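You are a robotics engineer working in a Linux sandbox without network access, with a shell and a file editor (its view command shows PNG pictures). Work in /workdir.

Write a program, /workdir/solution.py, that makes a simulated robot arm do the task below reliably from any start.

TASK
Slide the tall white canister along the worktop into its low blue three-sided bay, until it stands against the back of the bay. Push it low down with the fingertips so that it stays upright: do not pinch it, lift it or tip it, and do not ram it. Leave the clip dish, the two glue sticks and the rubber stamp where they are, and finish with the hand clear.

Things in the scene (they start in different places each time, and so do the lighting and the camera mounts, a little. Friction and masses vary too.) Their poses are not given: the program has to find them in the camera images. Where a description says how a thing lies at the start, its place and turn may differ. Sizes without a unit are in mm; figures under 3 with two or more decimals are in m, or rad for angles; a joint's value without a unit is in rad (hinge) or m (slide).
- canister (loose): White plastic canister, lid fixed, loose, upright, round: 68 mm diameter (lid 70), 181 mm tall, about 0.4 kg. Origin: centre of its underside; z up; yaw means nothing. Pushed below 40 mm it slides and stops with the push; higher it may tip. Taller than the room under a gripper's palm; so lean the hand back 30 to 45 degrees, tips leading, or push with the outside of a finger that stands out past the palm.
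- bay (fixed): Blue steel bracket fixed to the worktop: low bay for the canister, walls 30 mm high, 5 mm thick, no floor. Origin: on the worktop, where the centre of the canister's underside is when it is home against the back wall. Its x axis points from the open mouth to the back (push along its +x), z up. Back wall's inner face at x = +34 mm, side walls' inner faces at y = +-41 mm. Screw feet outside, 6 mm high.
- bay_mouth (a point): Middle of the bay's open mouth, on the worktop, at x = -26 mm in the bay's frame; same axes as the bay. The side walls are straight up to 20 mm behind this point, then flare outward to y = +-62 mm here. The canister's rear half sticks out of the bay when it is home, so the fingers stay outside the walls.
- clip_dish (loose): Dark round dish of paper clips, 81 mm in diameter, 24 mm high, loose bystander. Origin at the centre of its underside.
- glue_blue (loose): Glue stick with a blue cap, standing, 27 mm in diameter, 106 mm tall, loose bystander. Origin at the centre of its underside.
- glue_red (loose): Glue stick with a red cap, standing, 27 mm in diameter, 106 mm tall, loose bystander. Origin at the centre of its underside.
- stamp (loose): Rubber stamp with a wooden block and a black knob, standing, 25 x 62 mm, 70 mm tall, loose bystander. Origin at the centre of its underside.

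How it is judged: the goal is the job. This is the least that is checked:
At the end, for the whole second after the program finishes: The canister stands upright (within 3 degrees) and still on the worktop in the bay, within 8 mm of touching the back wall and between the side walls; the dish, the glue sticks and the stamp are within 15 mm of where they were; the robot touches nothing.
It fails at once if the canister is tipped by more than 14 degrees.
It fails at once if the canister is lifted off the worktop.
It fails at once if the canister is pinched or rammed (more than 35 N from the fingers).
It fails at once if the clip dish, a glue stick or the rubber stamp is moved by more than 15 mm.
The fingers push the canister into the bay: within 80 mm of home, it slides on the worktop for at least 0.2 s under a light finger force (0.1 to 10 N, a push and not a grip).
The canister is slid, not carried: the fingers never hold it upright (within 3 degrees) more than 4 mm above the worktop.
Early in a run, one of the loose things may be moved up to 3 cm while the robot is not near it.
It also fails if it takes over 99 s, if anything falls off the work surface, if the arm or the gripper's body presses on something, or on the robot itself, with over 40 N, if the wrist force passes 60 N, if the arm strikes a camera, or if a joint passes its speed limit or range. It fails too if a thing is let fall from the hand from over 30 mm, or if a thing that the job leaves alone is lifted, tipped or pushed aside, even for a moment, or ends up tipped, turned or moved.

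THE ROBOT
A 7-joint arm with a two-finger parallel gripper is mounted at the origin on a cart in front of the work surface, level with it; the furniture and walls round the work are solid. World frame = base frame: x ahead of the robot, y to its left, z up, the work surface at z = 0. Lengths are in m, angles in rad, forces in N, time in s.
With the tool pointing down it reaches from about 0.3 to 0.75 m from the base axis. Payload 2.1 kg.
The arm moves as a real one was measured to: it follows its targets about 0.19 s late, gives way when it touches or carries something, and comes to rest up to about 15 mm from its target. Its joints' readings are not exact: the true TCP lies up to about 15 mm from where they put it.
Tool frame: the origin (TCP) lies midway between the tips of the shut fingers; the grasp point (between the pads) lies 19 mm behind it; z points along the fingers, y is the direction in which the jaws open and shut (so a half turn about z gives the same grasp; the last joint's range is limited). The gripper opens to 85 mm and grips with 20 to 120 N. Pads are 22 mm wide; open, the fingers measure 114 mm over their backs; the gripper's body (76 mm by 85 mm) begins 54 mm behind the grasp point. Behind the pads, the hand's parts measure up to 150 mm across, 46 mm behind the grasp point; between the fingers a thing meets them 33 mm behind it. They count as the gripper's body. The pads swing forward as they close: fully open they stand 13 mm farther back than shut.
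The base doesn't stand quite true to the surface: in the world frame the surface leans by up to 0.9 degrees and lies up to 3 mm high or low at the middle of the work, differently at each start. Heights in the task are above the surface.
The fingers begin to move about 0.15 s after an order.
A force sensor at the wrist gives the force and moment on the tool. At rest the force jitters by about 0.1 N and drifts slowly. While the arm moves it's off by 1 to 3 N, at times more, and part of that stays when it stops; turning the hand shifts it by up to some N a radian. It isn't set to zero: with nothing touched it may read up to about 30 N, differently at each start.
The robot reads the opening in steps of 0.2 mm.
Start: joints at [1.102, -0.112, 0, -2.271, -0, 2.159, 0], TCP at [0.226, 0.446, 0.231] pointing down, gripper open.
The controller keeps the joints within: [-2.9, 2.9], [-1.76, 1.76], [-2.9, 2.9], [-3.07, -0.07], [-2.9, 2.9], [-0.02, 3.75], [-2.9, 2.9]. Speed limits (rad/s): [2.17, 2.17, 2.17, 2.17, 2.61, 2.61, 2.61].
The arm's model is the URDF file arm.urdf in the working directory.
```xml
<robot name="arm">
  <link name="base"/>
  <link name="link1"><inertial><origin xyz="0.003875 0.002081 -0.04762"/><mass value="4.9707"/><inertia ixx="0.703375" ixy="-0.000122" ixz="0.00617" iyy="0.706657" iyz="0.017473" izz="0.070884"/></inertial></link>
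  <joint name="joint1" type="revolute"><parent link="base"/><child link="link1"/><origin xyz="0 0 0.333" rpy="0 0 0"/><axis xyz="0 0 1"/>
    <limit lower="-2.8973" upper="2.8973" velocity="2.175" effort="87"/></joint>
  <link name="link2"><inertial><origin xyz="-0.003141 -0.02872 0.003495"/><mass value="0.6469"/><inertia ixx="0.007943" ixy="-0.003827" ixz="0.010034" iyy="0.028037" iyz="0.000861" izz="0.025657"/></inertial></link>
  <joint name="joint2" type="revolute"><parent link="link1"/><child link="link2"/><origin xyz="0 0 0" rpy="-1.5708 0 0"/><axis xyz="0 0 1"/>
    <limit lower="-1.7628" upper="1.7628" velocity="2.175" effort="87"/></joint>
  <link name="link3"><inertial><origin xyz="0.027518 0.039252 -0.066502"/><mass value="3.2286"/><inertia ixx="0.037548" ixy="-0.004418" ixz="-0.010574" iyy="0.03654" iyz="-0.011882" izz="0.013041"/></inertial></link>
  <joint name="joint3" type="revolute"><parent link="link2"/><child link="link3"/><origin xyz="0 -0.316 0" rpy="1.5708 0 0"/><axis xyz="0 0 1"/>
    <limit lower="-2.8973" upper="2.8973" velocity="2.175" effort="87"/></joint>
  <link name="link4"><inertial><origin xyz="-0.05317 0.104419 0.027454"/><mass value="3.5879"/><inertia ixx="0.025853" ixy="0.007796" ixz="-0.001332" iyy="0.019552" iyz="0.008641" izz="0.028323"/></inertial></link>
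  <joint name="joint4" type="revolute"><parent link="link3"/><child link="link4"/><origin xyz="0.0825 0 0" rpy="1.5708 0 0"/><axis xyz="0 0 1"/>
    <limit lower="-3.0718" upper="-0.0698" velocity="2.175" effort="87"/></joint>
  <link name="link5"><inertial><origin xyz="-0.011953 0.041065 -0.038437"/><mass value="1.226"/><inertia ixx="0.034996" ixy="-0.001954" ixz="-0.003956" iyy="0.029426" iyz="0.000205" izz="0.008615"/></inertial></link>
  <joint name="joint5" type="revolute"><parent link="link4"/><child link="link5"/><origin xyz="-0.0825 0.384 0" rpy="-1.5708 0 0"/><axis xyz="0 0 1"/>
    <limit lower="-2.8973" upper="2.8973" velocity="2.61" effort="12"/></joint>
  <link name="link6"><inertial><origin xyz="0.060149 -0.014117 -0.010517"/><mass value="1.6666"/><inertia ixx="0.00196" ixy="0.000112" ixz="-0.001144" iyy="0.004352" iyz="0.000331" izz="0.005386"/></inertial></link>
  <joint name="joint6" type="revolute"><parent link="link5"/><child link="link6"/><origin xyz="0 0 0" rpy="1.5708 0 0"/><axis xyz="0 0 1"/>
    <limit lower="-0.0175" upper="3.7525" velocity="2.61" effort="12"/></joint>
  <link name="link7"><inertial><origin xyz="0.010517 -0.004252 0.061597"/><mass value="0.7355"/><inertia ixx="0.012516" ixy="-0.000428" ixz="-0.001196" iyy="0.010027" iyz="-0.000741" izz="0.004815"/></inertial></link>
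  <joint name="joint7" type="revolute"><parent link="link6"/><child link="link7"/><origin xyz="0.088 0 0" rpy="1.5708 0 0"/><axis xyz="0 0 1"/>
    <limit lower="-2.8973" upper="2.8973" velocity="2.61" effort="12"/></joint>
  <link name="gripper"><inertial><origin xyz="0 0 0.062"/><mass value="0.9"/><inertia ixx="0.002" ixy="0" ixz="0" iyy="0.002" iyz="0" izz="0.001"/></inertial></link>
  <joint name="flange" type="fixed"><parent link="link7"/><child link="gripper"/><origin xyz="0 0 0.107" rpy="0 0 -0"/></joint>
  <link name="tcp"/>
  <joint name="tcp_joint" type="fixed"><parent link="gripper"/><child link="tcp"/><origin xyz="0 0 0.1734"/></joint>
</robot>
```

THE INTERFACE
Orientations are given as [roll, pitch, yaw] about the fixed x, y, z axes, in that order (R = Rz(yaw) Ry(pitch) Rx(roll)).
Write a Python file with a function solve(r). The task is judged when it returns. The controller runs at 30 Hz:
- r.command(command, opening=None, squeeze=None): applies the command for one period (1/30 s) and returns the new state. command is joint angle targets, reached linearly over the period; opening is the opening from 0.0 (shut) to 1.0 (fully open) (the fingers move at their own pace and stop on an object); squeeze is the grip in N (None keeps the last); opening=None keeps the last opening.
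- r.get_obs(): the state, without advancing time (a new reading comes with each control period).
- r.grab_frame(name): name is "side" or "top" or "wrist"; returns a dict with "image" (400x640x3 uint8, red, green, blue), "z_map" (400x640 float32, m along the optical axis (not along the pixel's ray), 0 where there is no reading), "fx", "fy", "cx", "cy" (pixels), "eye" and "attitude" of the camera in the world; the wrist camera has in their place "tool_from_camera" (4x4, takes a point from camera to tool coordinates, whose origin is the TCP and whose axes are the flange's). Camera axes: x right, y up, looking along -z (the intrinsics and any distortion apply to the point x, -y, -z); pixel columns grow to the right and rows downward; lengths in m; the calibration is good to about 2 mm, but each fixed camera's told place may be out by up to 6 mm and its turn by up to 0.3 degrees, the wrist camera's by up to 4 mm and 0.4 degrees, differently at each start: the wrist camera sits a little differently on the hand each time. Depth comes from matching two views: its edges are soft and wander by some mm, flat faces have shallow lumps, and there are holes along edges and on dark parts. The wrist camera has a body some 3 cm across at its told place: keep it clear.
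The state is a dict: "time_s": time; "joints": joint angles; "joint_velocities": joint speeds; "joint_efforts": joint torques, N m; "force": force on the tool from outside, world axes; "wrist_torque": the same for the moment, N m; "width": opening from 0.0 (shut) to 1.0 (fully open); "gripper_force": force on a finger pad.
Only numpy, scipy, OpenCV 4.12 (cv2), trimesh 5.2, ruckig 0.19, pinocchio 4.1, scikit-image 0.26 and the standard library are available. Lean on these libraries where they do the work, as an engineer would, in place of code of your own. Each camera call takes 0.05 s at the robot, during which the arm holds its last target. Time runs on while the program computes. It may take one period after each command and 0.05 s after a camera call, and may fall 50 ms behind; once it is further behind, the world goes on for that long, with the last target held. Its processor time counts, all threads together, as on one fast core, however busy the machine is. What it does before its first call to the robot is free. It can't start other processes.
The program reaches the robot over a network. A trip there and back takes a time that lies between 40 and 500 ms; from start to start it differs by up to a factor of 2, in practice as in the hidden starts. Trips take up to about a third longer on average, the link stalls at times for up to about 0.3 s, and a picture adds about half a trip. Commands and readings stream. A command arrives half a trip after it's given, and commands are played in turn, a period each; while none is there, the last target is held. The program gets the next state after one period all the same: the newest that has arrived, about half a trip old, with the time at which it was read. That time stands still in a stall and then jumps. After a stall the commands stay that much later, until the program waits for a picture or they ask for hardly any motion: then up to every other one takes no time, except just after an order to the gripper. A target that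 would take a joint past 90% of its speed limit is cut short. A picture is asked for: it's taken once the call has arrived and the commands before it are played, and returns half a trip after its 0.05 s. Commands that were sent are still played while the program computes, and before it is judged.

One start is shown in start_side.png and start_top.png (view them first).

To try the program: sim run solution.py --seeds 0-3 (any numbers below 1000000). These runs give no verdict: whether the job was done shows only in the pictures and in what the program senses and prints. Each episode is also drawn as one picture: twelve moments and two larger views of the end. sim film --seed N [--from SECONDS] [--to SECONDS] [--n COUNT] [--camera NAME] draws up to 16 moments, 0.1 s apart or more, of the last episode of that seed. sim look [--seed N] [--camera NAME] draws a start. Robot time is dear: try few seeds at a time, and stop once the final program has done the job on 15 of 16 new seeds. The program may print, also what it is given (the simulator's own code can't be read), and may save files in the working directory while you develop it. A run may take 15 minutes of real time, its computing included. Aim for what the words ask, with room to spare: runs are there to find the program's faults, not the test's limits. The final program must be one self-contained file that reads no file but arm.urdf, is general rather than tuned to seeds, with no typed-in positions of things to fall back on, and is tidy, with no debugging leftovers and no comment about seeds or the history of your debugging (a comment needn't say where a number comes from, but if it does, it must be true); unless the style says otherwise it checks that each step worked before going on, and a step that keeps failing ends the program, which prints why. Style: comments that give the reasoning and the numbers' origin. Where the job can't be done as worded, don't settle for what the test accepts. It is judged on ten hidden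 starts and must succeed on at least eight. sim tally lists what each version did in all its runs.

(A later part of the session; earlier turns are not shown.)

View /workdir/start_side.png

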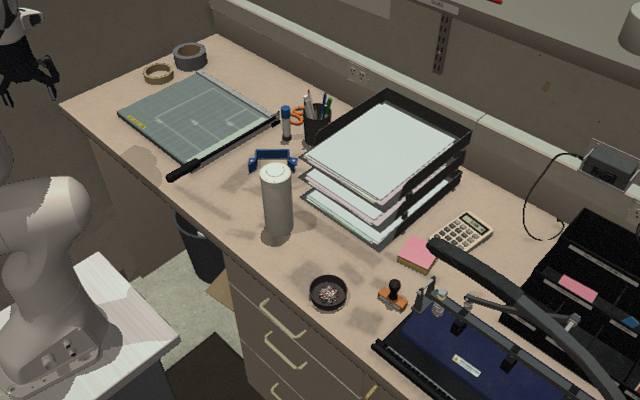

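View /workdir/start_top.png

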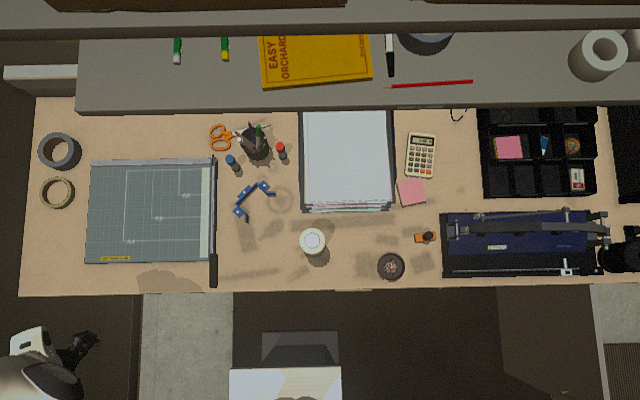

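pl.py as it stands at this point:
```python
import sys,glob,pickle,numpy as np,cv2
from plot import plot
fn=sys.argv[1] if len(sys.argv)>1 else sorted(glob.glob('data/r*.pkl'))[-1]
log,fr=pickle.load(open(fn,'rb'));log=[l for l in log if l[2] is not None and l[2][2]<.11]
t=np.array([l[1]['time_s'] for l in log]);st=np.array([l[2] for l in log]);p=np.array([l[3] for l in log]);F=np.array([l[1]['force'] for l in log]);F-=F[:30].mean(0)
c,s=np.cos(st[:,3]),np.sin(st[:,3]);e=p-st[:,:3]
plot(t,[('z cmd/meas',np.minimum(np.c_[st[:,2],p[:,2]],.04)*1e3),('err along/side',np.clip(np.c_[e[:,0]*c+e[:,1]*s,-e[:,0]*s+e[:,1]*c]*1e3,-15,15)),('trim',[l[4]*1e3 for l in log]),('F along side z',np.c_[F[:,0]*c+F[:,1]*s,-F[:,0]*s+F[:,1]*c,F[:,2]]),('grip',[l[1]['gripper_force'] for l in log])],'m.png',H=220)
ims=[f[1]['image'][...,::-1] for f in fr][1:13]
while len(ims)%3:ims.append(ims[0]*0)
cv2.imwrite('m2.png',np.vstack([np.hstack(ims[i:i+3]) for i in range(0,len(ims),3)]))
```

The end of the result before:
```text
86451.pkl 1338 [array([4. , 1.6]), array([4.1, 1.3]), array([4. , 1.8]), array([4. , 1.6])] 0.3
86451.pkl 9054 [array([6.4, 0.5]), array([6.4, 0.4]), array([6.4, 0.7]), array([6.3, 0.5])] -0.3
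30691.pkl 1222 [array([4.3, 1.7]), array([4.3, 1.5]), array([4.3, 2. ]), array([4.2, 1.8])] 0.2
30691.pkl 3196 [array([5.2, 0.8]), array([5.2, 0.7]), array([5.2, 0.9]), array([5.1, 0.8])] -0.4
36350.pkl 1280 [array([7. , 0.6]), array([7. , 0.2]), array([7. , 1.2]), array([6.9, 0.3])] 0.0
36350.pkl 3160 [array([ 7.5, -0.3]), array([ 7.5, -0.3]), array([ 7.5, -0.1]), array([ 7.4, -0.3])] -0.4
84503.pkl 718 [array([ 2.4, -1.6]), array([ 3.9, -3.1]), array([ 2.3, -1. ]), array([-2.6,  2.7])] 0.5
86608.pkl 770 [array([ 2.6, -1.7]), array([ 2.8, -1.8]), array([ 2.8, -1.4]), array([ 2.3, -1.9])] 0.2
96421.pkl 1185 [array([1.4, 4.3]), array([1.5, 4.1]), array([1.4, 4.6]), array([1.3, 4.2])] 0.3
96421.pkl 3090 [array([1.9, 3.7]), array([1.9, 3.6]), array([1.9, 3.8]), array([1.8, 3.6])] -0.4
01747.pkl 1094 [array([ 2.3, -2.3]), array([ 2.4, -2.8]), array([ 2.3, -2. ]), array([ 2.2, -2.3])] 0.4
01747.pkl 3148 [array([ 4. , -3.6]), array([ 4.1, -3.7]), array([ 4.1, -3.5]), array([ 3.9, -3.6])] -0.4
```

```bash
cd /workdir; cat solution.py wrap.txt > dev.py; sim run dev.py --seeds 13,24 | grep -v 'fit-exp.* z [12][0-9]\.'; python3 pl.py; sed -n '1,100p;/^# -* motion/,$p' solution.py
```

View /workdir/m.png

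```text
seed 13: ran (66.21 s, 1.53 s of it while the program computed)
  peaks (forces smoothed over 0.04 s; joint_speed as a share of its limit): {'wrist_N': 7.08, 'joint_speed': 0.38}
  printed:
    [0.7]   can True [ 0.4703 -0.0097] dish [ 0.524 -0.264] bay [0.638 0.05  0.515]
    [0.9] route: 165 mm, yaw 66 to 17, docking at 17 deg; room for the hand 47 mm, for the canister 30 mm
    [9.4]   can True [ 0.465  -0.0358] dish [ 0.528 -0.264] bay [0.638 0.05  0.515]
    [9.4]   fit-exp (hand frame) [-12.8  -3.4] z 102.5 base [ 0.  -0.   5.7] cam [-0.1 -0.8  0. ]
    [9.7] route: 139 mm, yaw 38 to 17, docking at 17 deg; room for the hand 47 mm, for the canister 30 mm
    [13.8]   can True [ 0.464  -0.0369] dish [ 0.524 -0.264] bay [0.638 0.05  0.515]
    [13.8]   fit-exp (hand frame) [1.2 1.5] z 97.2 base [ -1.9 -13.1   6.5] cam [-0.1 -0.8  0. ]
    [14.1] route: 140 mm, yaw 38 to 17, docking at 17 deg; room for the hand 47 mm, for the canister 30 mm
    [40.4]   fit-exp (hand frame) [-2.3 -1.1] z 111.7 base [ -1.9 -11.1   7.5] cam [-0.1 -0.8  0. ]
    [40.5] canister 63.9 mm from the back wall, 0.4 mm off the bay's axis
    [62.4]   fit-exp (hand frame) [-2.8 -1.4] z 113.1 base [ -1.9 -11.1   7.9] cam [-0.1 -0.8  0. ]
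    [62.5] canister -1.5 mm from the back wall, -2.3 mm off the bay's axis
    [64.3] done: the canister stands against the back of the bay
    [64.3] bay [0.63981875 0.04944441 0.49727911]
    [64.3] data/r1799218701736.pkl
seed 24: ran (63.83 s, 1.65 s of it while the program computed)
  peaks (forces smoothed over 0.04 s; joint_speed as a share of its limit): {'wrist_N': 6.83, 'joint_speed': 0.38}
  printed:
    [0.6]   can True [ 0.4752 -0.0339] dish [ 0.46  -0.316] bay [0.623 0.051 0.628]
    [0.9] route: 138 mm, yaw 66 to 24, docking at 24 deg; room for the hand 40 mm, for the canister 20 mm
    [9.1]   can True [ 0.4657 -0.0596] dish [ 0.46  -0.316] bay [0.623 0.051 0.628]
    [9.1]   fit-exp (hand frame) [-13.3 -15.4] z 99.7 base [ 0.   0.  -3.2] cam [-3.3  4.2  0. ]
    [9.4] route: 113 mm, yaw 31 to 24, docking at 24 deg; room for the hand 50 mm, for the canister 19 mm
    [13.4]   can True [ 0.4664 -0.0598] dish [ 0.46  -0.316] bay [0.623 0.051 0.628]
    [13.4]   fit-exp (hand frame) [-0.2  0.9] z 99.8 base [  8.7 -18.4  -2.5] cam [-3.3  4.2  0. ]
    [13.7] route: 113 mm, yaw 31 to 24, docking at 24 deg; room for the hand 47 mm, for the canister 21 mm
    [37.4]   fit-exp (hand frame) [-0.5 -0.8] z 113.0 base [  8.  -17.7  -1.4] cam [-3.3  4.2  0. ]
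    [37.5] canister 82.4 mm from the back wall, 1.8 mm off the bay's axis
    [60.3]   fit-exp (hand frame) [-1.  -0.9] z 113.6 base [  8.  -17.7  -0.8] cam [-3.3  4.2  0. ]
    [60.4] canister -2.1 mm from the back wall, -1.4 mm off the bay's axis
    [62.1] done: the canister stands against the back of the bay
    [62.1] bay [0.62509075 0.05099184 0.61866521]
    [62.1] data/r1799218698943.pkl
seed 13 drawn, picture: /workdir/pics/film_16_13.png
seed 24 drawn, picture: /workdir/pics/film_16_24.png
2 run
"""Slide the canister into its bay with the fingertips.

The hand leans back with its jaws half open, so that the two fingertips form a
notch. A round canister nests in the notch and follows it like a trolley, round
bends too, without being gripped.

1. The top camera finds the canister, the bay and the dish, and maps the rest.
2. A curved route to the front of the bay is chosen for clearance and reach.
3. From behind the canister both cameras look again (things may have been moved,
   and the joint readings are off by up to 15 mm), and the route is renewed.
4. The canister is pushed along the route, with a look after each leg.
5. The wrist camera measures canister and bay in one picture, the canister is
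   pushed in until the back wall is felt, and the result is measured again.

Units are m, rad, N and s. "Scene" coordinates are the top camera's world
coordinates, levelled so that the worktop is z = 0. A "stance" of the hand is
(x, y, z, yaw): where the axis of a nested canister would stand, the height of
the TCP, and the direction the fingertips face.
"""
import itertools
from collections import deque

import cv2
import numpy as np
import pinocchio as pin
import ruckig
from scipy import ndimage
from scipy.optimize import least_squares
from scipy.spatial.transform import Rotation

cv2.setNumThreads(1)  # processor time counts for all threads together

DT = 1 / 30
LAST_START = 77.0  # docking takes some 20 s of the 99 s allowed
TRIES = 3

# Sizes from the task.
CAN_RADIUS, CAN_HEIGHT = 0.034, 0.181
DISH_RADIUS, DISH_HEIGHT = 0.0405, 0.024
WALL_HEIGHT, WALL_THICKNESS = 0.030, 0.005
BAY_FACE = np.array([[-26, 62], [-6, 41], [34, 41], [34, -41], [-6, -41], [-26, -62]]) / 1000
# The screw feet as (x0, x1, y0, y1), read off rectified camera pictures.
BAY_FEET = np.array([[3, 33, 46, 66], [3, 33, -66, -46], [39, 57, -25, 25]]) / 1000

# At 40 degrees the palm stays 17 mm behind the canister, and the wrist camera,
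# which is on the underside, about 60 mm above the worktop.
LEAN = np.radians(40)
# A 40 mm gap puts the contacts 36 degrees to either side of the push. The push may
# therefore differ from the hand's yaw ("slip"): by half of that, or three quarters in a tight spot.
GAP = 0.040
SLIP, MOST_SLIP = np.radians(18), np.radians(27)
# The leading corner of a 22 mm pad, less the 2.5 mm or so that half-open pads stand
# back, plus the distance from the contacts to the canister's axis.
NEST = 0.011 * np.cos(LEAN) - 0.0025 * np.sin(LEAN) + np.sqrt(CAN_RADIUS**2 - GAP**2 / 4)
# With the TCP at 20 mm the pads touch the canister at 29 mm (40 mm is the limit) and
# their lower corners are 15 mm up: over 10 mm of room for error either way.
PUSH_HEIGHT = 0.020
# (distance behind the canister, TCP height) of the stances that don't touch it:
HOVER = (0.060, 0.100)  # safe even if the canister was moved by 30 mm unseen
PEEK = (0.035, 0.115)   # high enough to see the bay's flares past the fingers
DROP = (0.011, 0.065)   # from here straight down; well above the dish
READY = (0.011, PUSH_HEIGHT)
RELEASE = 0.018         # a rising hand strays up to some 10 mm forward, so it first gets this far back
TRANSIT_HEIGHT = 0.30   # well above the canister
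STAGES = (0.060, 0.080)  # a route ends this far before home, outside the flares
STRAY = GAP / 4         # most the canister may be out of place: half way to a fingertip
LEG = 0.10              # length pushed between two looks

# Near the worktop the hand goes slowly, so that the integrator keeps up with the friction.
FREE_SPEED, NEAR_SPEED, LOW_SPEED, SEAT_SPEED = 0.11, 0.05, 0.019, 0.004
# Sliding 0.4 kg takes about 2 N and the moving sensor errs by 1 to 3 N.
BLOCKED_FORCE = 8.0
SEAT_FORCE = 2.5        # rise above the sliding force that marks the back wall
HOME_TOLERANCE = 0.002  # of the 8 mm allowed; the wrist camera can be 2 mm out

# Elbow up and wrist bent to the left: this keeps the leaning hand away from the
# stretched-wrist singularity for all pushes ahead and to the left.
POSTURE = np.array([0.0, 0.2, 0.0, -2.4, 1.6, 2.5, -2.0])
JOINT_MARGIN = 0.07     # twice the largest resting error measured on a joint

# The robot as balls (x, y, z, radius). The hand's follow the task's sizes and the
# wrist camera's view of the half-open fingers; the arm's are generous estimates.
HAND_BALLS = np.array(
    [[x, side * y, z, radius] for side in (-1, 1) for x, y, z, radius in [
        (-6, 24, -7, 7), (6, 24, -7, 7), (-5, 26, -20, 9), (5, 26, -20, 9), (-3, 31, -35, 11),
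        (3, 31, -35, 11), (0, 40, -57, 20), (0, 45, -80, 23)]]
    + [[0, 0, -97, 46], [0, 0, -130, 44], [0, 0, -160, 44], [-67, -6, -142, 25]]) / 1000
ARM_BALLS = [  # (joint, ball in that joint's frame), the free-swinging part last
    (1, (0, 0, -0.25, 0.12)), (1, (0, 0, -0.10, 0.10)), (2, (0, 0, 0, 0.13)),
    (2, (0, -0.12, 0, 0.09)), (3, (0, 0, -0.10, 0.09)), (3, (0.04, 0, -0.03, 0.10)),
    (4, (0, 0, 0, 0.12)), (4, (-0.0825, 0.09, 0, 0.08)),
    (5, (0, 0, -0.22, 0.065)), (5, (0, 0.04, -0.15, 0.06)), (5, (0, 0.06, -0.08, 0.055)),
    (5, (0, 0.06, 0, 0.06)), (6, (0, 0, 0, 0.06)), (7, (0, 0, -0.04, 0.06)),
    (7, (0, 0, 0.03, 0.055)), (7, (0, 0, 0.08, 0.05)), (7, (0.04, 0.04, 0.08, 0.04))]
FOREARM = 8             # index of the first ball that can come near the worktop
COLUMN_RADIUS = 0.07    # the robot's own first link, at the wrist's height


class Failure(Exception):
    """A step did not work; the message says why."""
# ---------------------------------------------------------------- motion

class Hand:
    """Moves the hand through stances and looks with the wrist camera."""

    # Joint friction leaves the hand some 5 mm off its path. An integrator takes that out;
    # its gain times the worst loop delay (about 0.9 s) is below 1, so it stays calm.
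    GAIN, MOST_TRIM = 0.9, 0.015

    def __init__(self, r, kin):
        self.r, self.kin = r, kin
        self.state = r.get_obs()
        self.q = np.array(self.state["joints"])
        self.to_base = np.eye(4)  # from the scene to where the joint readings put it
        self.stance = None        # the one last asked for
        self.trim = np.zeros(3)
        self.forces = deque([self.state["force"]], maxlen=6)  # 0.2 s evens out the jitter
        self.camera_error = None
        self.engaged = False      # whether the fingertips may be touching the canister

    def command(self, q):
        self.q = q
        self.state = self.r.command(q, opening=GAP / 0.085, squeeze=20)
        self.forces.append(self.state["force"])

    def force(self):
        return np.mean(self.forces, axis=0)

    def tool(self):
        """The tool frame in the scene, by the joint readings."""
        return np.linalg.inv(self.to_base) @ self.kin.forward(self.state["joints"])

    def position(self):
        """The x, y, z of the stance that the hand really has."""
        tool = self.tool()
        ahead = np.cross([0, 0, 1], tool[:3, 1])
        return tool[:3, 3] + NEST * ahead / np.linalg.norm(ahead)

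    def shift_scene(self, shift):
        """Correct where the scene lies for the arm, without moving the arm."""
        self.to_base[:3, 3] += self.to_base[:3, :3] @ shift
        self.stance = self.stance - np.r_[shift, 0]

    def rest(self):
        """Hold the target until the readings, which come late, show a still arm."""
        still = 0
        for tick in range(90):
            self.command(self.q)
            still = still + 1 if abs(self.state["joint_velocities"]).max() < 0.008 else 0
            if still >= 4 and tick >= 10:
                return
        raise Failure("the arm does not come to rest")

    def follow(self, waypoints, speed, stop=None):
        """Move through the stances. Returns False if `stop()` ended the move early."""
        path = np.vstack([self.stance, waypoints])
        total = max(arc_lengths(path)[-1], 1e-4)  # a move on the spot still sends its target
        lengths = timed([0.0], [total], speed, max(3 * speed, 0.05))[:, 0]
        recent = deque([self.stance[:3]], maxlen=40)
        for at in along(path, lengths):
            # The delay is not known, so only the error across the path is corrected: that
            # to the nearest recent target, less its part along the way from there on.
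            errors = np.array(recent) - self.position()
            nearest = np.linalg.norm(errors, axis=1).argmin()
            way = (recent[nearest + 1] if nearest + 1 < len(recent) else at[:3]) - recent[nearest]
            way /= max(np.linalg.norm(way), 1e-9)
            error = errors[nearest] - way * (errors[nearest] @ way)
            self.trim = np.clip(self.trim + self.GAIN * DT * error, -self.MOST_TRIM, self.MOST_TRIM)
            recent.append(at[:3])
            q = self.kin.inverse(self.to_base @ tool_pose(at + np.r_[self.trim, 0]), self.q, 2)
            if self.kin.margin(q) < 0.01:
                raise Failure("a joint would leave its range")
            self.stance = at
            self.command(q)
            if stop is not None and stop():
                return False
        return True

    def guarded(self, waypoints, speed):
        """Follow the stances unless something resists; returns whether nothing did."""
        before = self.force()
        return self.follow(waypoints, speed, lambda: np.linalg.norm(self.force() - before) > BLOCKED_FORCE)

    def descend(self, xy, yaw):
        """Come down behind the canister at xy, ready to push. If anything resists, or
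        the canister isn't there, go up again and return False."""
        hover, drop, ready = descent(xy, yaw)
        if not (self.guarded([drop], NEAR_SPEED) and self.guarded([ready], LOW_SPEED)):
            print("the hand met something on its way down")
        elif np.linalg.norm(fit_canister(self.look()[0], xy, 0.036) - xy) > STRAY:
            print("the canister is not in front of the notch")
        else:
            # The integrator leaves errors along the way alone, so the hand ends up high.
            self.trim[2] += PUSH_HEIGHT - self.position()[2]
            self.follow([ready], LOW_SPEED)
            self.rest()
            self.engaged = True
            return True
        self.follow([hover], NEAR_SPEED)
        return False

    def back_off(self, place):
        """Leave the canister and go to `place` behind it. Pads that rise while they still
        touch would lever it over, and joint friction holds the hand there well after its
        target has left. So it goes back level until the readings show that it is free."""
        self.rest()
        xy, yaw = self.position()[:2], self.stance[3]

        def free():
            return (xy - self.position()[:2]) @ heading(yaw) > RELEASE

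        # The 6 mm of climb make up for the hand's sinking as the joints reverse.
        self.follow([stance(xy, yaw, (RELEASE + 0.025, PUSH_HEIGHT + 0.006))], LOW_SPEED, free)
        if not free():
            self.rest()
        if not free():
            raise Failure("the hand does not come away from the canister")
        self.engaged = False
        self.follow([stance(xy, yaw, place)], NEAR_SPEED)

    def look(self):
        """Take a wrist picture at rest and correct the worktop's height from it. Returns
        the scene points that are not on the hand, and which of them are blue."""
        self.rest()
        frame = self.r.grab_frame("wrist")
        self.state = self.r.get_obs()
        depth = frame["z_map"]
        points = apply(frame["tool_from_camera"], back_project(frame))
        if self.camera_error is None:
            self.camera_error = self.measure_camera_error(points[depth > 0])
        points -= self.camera_error

        # The fingers lie behind the TCP, beside the gap; the rest of the hand further back.
        x, y, z = np.moveaxis(points, -1, 0)
        on_hand = (abs(x) < 0.025) & (z < 0.004) & ((abs(y) > GAP / 2 - 0.002) | (z < -0.045))
        keep = (depth > 0) & (depth < 0.45) & (depth_step(depth) < 0.008) & ~on_hand
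        blue = cv2.erode((blueness(frame["image"]) > 0.7).astype(np.uint8), np.ones((5, 5), np.uint8)) > 0

        tool = self.tool()
        points = apply(tool, points[keep])
        level = levelling(points[::10], tool[:3, 3])
        self.shift_scene(tool[:3, 3] - apply(level, tool[:3, 3]))
        return apply(level, points), blue[keep]

    @staticmethod
    def measure_camera_error(points):
        """The camera's told place may be 4 mm out, over half the canister's play in the bay.
        The pads reveal it: their inner faces are at y = +-GAP / 2, their near edges at x = -11 mm."""
        x, y, z = points.T
        pads = (abs(x) < 0.02) & (z > -0.032) & (z < -0.010) & (abs(abs(y) - GAP / 2) < 0.012)
        left, right = pads & (y < 0), pads & (y > 0)
        if min(left.sum(), right.sum()) > 50:
            faces = np.percentile(y[left], 90), np.percentile(y[right], 10)
            if abs(faces[1] - faces[0] - GAP) < 0.004:
                return np.array([np.percentile(x[pads], 10) + 0.011, np.mean(faces), 0])
        raise Failure("the wrist camera does not see the pads half open")


# ---------------------------------------------------------------- the job

class Job:
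    def __init__(self, r):
        self.r, self.kin, self.scene = r, Kinematics(), Scene()
        self.hand = Hand(r, self.kin)
        self.dock_yaw = None

    def run(self):
        self.survey()
        self.scene.build_distances()
        self.dock_yaw = plan_dock_yaw(self.kin, self.scene)
        self.travel(plan_route(self.kin, self.scene, self.dock_yaw))
        self.repeat(self.bring_to_bay, "bring the canister to the front of the bay")
        self.measure_at_bay()
        self.repeat(self.dock, "seat the canister against the back wall")
        self.withdraw()

    def repeat(self, step, aim):
        for _ in range(TRIES):
            if self.hand.state["time_s"] > LAST_START:
                raise Failure(f"no time left to {aim}")
            if step():
                return
        raise Failure(f"could not {aim} in {TRIES} tries")

    def survey(self):
        frame = self.r.grab_frame("top")
        return self.scene.survey(frame, self.kin.balls(self.r.get_obs()["joints"]))

    def travel(self, route):
        """Swing over everything to a place above the route's start, and come down to hover."""
        hand, kin = self.hand, self.kin
        hand.to_base = np.linalg.inv(self.scene.from_world)
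        hover = stance(route[0, :2], route[0, 3], HOVER)
        canister = np.r_[self.scene.can, CAN_HEIGHT]

        def clear(q):
            balls = kin.balls(q)[FOREARM:]
            to_lid = np.linalg.norm(balls[:, :3] - canister, axis=1) - balls[:, 3] - CAN_RADIUS
            return self.scene.clearance(balls).min() > 0.03 and to_lid.min() > 0.03 and kin.margin(q) > JOINT_MARGIN

        for height in TRANSIT_HEIGHT + np.array([0, 0.05, 0.10]):
            above = np.array([*hover[:2], height, hover[3]])
            goal = kin.inverse(hand.to_base @ tool_pose(above), POSTURE, 60)
            swing = timed(hand.q, goal, 1.0, 1.5)  # under half the joints' speed limits
            if all(map(clear, swing[::3])):
                break
        else:
            raise Failure("no clear way to the canister")
        for q in swing:
            hand.command(q)
        hand.rest()
        hand.stance = above
        if not hand.guarded([hover], FREE_SPEED):
            raise Failure("the hand met something on its way down")

    def replan(self):
        """Look from behind the canister with both cameras, plan anew, and hover at the
        route's start. If that is far from where the hand looked, look once more."""
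        hand, scene = self.hand, self.scene
        for _ in range(2):
            points, _ = hand.look()
            if self.survey():  # seeing the canister in both pictures ties the scene to the arm
                shift = np.r_[fit_canister(points, scene.can, 0.030) - scene.can, 0]
                hand.shift_scene(shift)
                points = points - shift
            else:              # hidden from above: allow for the errors and for a 30 mm move
                scene.can = fit_canister(points, scene.can, 0.051)
            # The arm hides from above the very place where the hand goes; the wrist camera
            # sees it. All that can stand there is lower than the hovering hand.
            relative = points[:, :2] - scene.can
            behind = (relative @ heading(hand.stance[3]) < 0) & (points[:, 2] < HOVER[1] - 0.025)
            scene.build_distances(points[behind & (np.linalg.norm(relative, axis=1) > CAN_RADIUS + 0.008)])
            route = plan_route(self.kin, scene, self.dock_yaw, hand.stance)
            swing = abs(route[0, 3] - hand.stance[3])
            if not hand.guarded([stance(scene.can, route[0, 3], HOVER)], NEAR_SPEED):
                raise Failure("the hand met something behind the canister")
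            if swing < np.radians(15):
                break
        return route

    def bring_to_bay(self):
        """Push along a fresh route. If that goes wrong, go back to hovering."""
        hand = self.hand
        route = self.replan()
        if not hand.descend(route[0, :2], route[0, 3]):
            return False
        for leg in np.array_split(route, int(np.ceil(arc_lengths(route)[-1] / LEG))):
            if not hand.guarded(leg, LOW_SPEED):
                print("the push met resistance")
                break
            points, _ = hand.look()
            nest = hand.position()[:2]
            stray = np.linalg.norm(fit_canister(points, nest, 0.021) - nest)
            if stray > STRAY:
                print(f"the canister is {1000 * stray:.0f} mm out of the notch")
                break
        else:
            return True
        self.scene.can = hand.position()[:2]
        hand.back_off(HOVER)
        return False

    def measure_at_bay(self):
        """Step back and find canister and bay in one wrist picture, so that the errors of
        arm and camera drop out of the one's place in the other, which is returned."""
        hand, scene = self.hand, self.scene
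        if hand.engaged:
            scene.can = hand.position()[:2]
            hand.back_off(PEEK)
        hand.follow([stance(scene.can, self.dock_yaw, PEEK)], NEAR_SPEED)
        points, blue = hand.look()
        scene.can = fit_canister(points[~blue], scene.can, 0.021)
        scene.bay = fit_bay(points[blue], scene.bay)
        local = to_bay(scene.bay, scene.can)
        print(f"canister {-1000 * local[0]:.1f} mm from the back wall, {1000 * local[1]:.1f} mm off the bay's axis")
        return local

    def dock(self):
        """Push the canister in along the bay's axis; returns whether it is then home."""
        hand, bay = self.hand, self.scene.bay
        depth, side = to_bay(bay, self.scene.can)
        # A canister that is off the axis is steered onto it, no more steeply than SLIP. That
        # should be done 20 mm before home, where it begins to pass between the walls.
        run_up = max(-0.020 - depth, 0.001)
        steer = max(run_up, abs(side) / np.tan(SLIP))
        if abs(side) * (1 - run_up / steer) > 0.012:
            raise Failure("the canister is too far off the bay's axis for the flares to guide it")

        def at(x):
            return stance(from_bay(bay, [x, np.interp(x, [depth, depth + steer], [side, 0])]), self.dock_yaw)

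        if not hand.descend(self.scene.can, self.dock_yaw):
            self.measure_at_bay()
            return False
        slow_from = max(-0.006, depth - 0.006)
        push = [at(x) for x in np.linspace(min(depth, slow_from), slow_from, 12)]
        if hand.guarded(push, LOW_SPEED):
            # The arm gives way by roughly 1 mm per N, so at this speed the delay adds
            # only some 3 N before the push stops. The target is bounded in any case.
            sliding = hand.force()

            def seated():
                rise = (sliding - hand.force())[:2] @ heading(bay[2])
                near = to_bay(bay, hand.position()[:2])[0] > -0.006  # camera and pad errors
                return rise > (SEAT_FORCE if near else BLOCKED_FORCE)

            hand.follow([at(0.018)], SEAT_SPEED, seated)
        depth, side = self.measure_at_bay()
        return depth > -HOME_TOLERANCE and abs(side) < 0.009  # 7 mm of play, and measuring error

    def withdraw(self):
        """Take the hand back and up from wherever it is near the canister."""
        hand = self.hand
        if hand.engaged:
            hand.back_off(HOVER)
        elif hand.stance is not None and hand.stance[2] < CAN_HEIGHT:
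            hand.follow([stance(hand.stance[:2], hand.stance[3], (HOVER[0] - PEEK[0], PEEK[1]))], NEAR_SPEED)
        hand.rest()


def solve(r):
    job = Job(r)
    try:
        job.run()
        print("done: the canister stands against the back of the bay")
    except Failure as failure:
        print(f"stopped: {failure}")
        try:
            job.withdraw()
        except Failure as second:
            print(f"and could not withdraw the hand: {second}")
```

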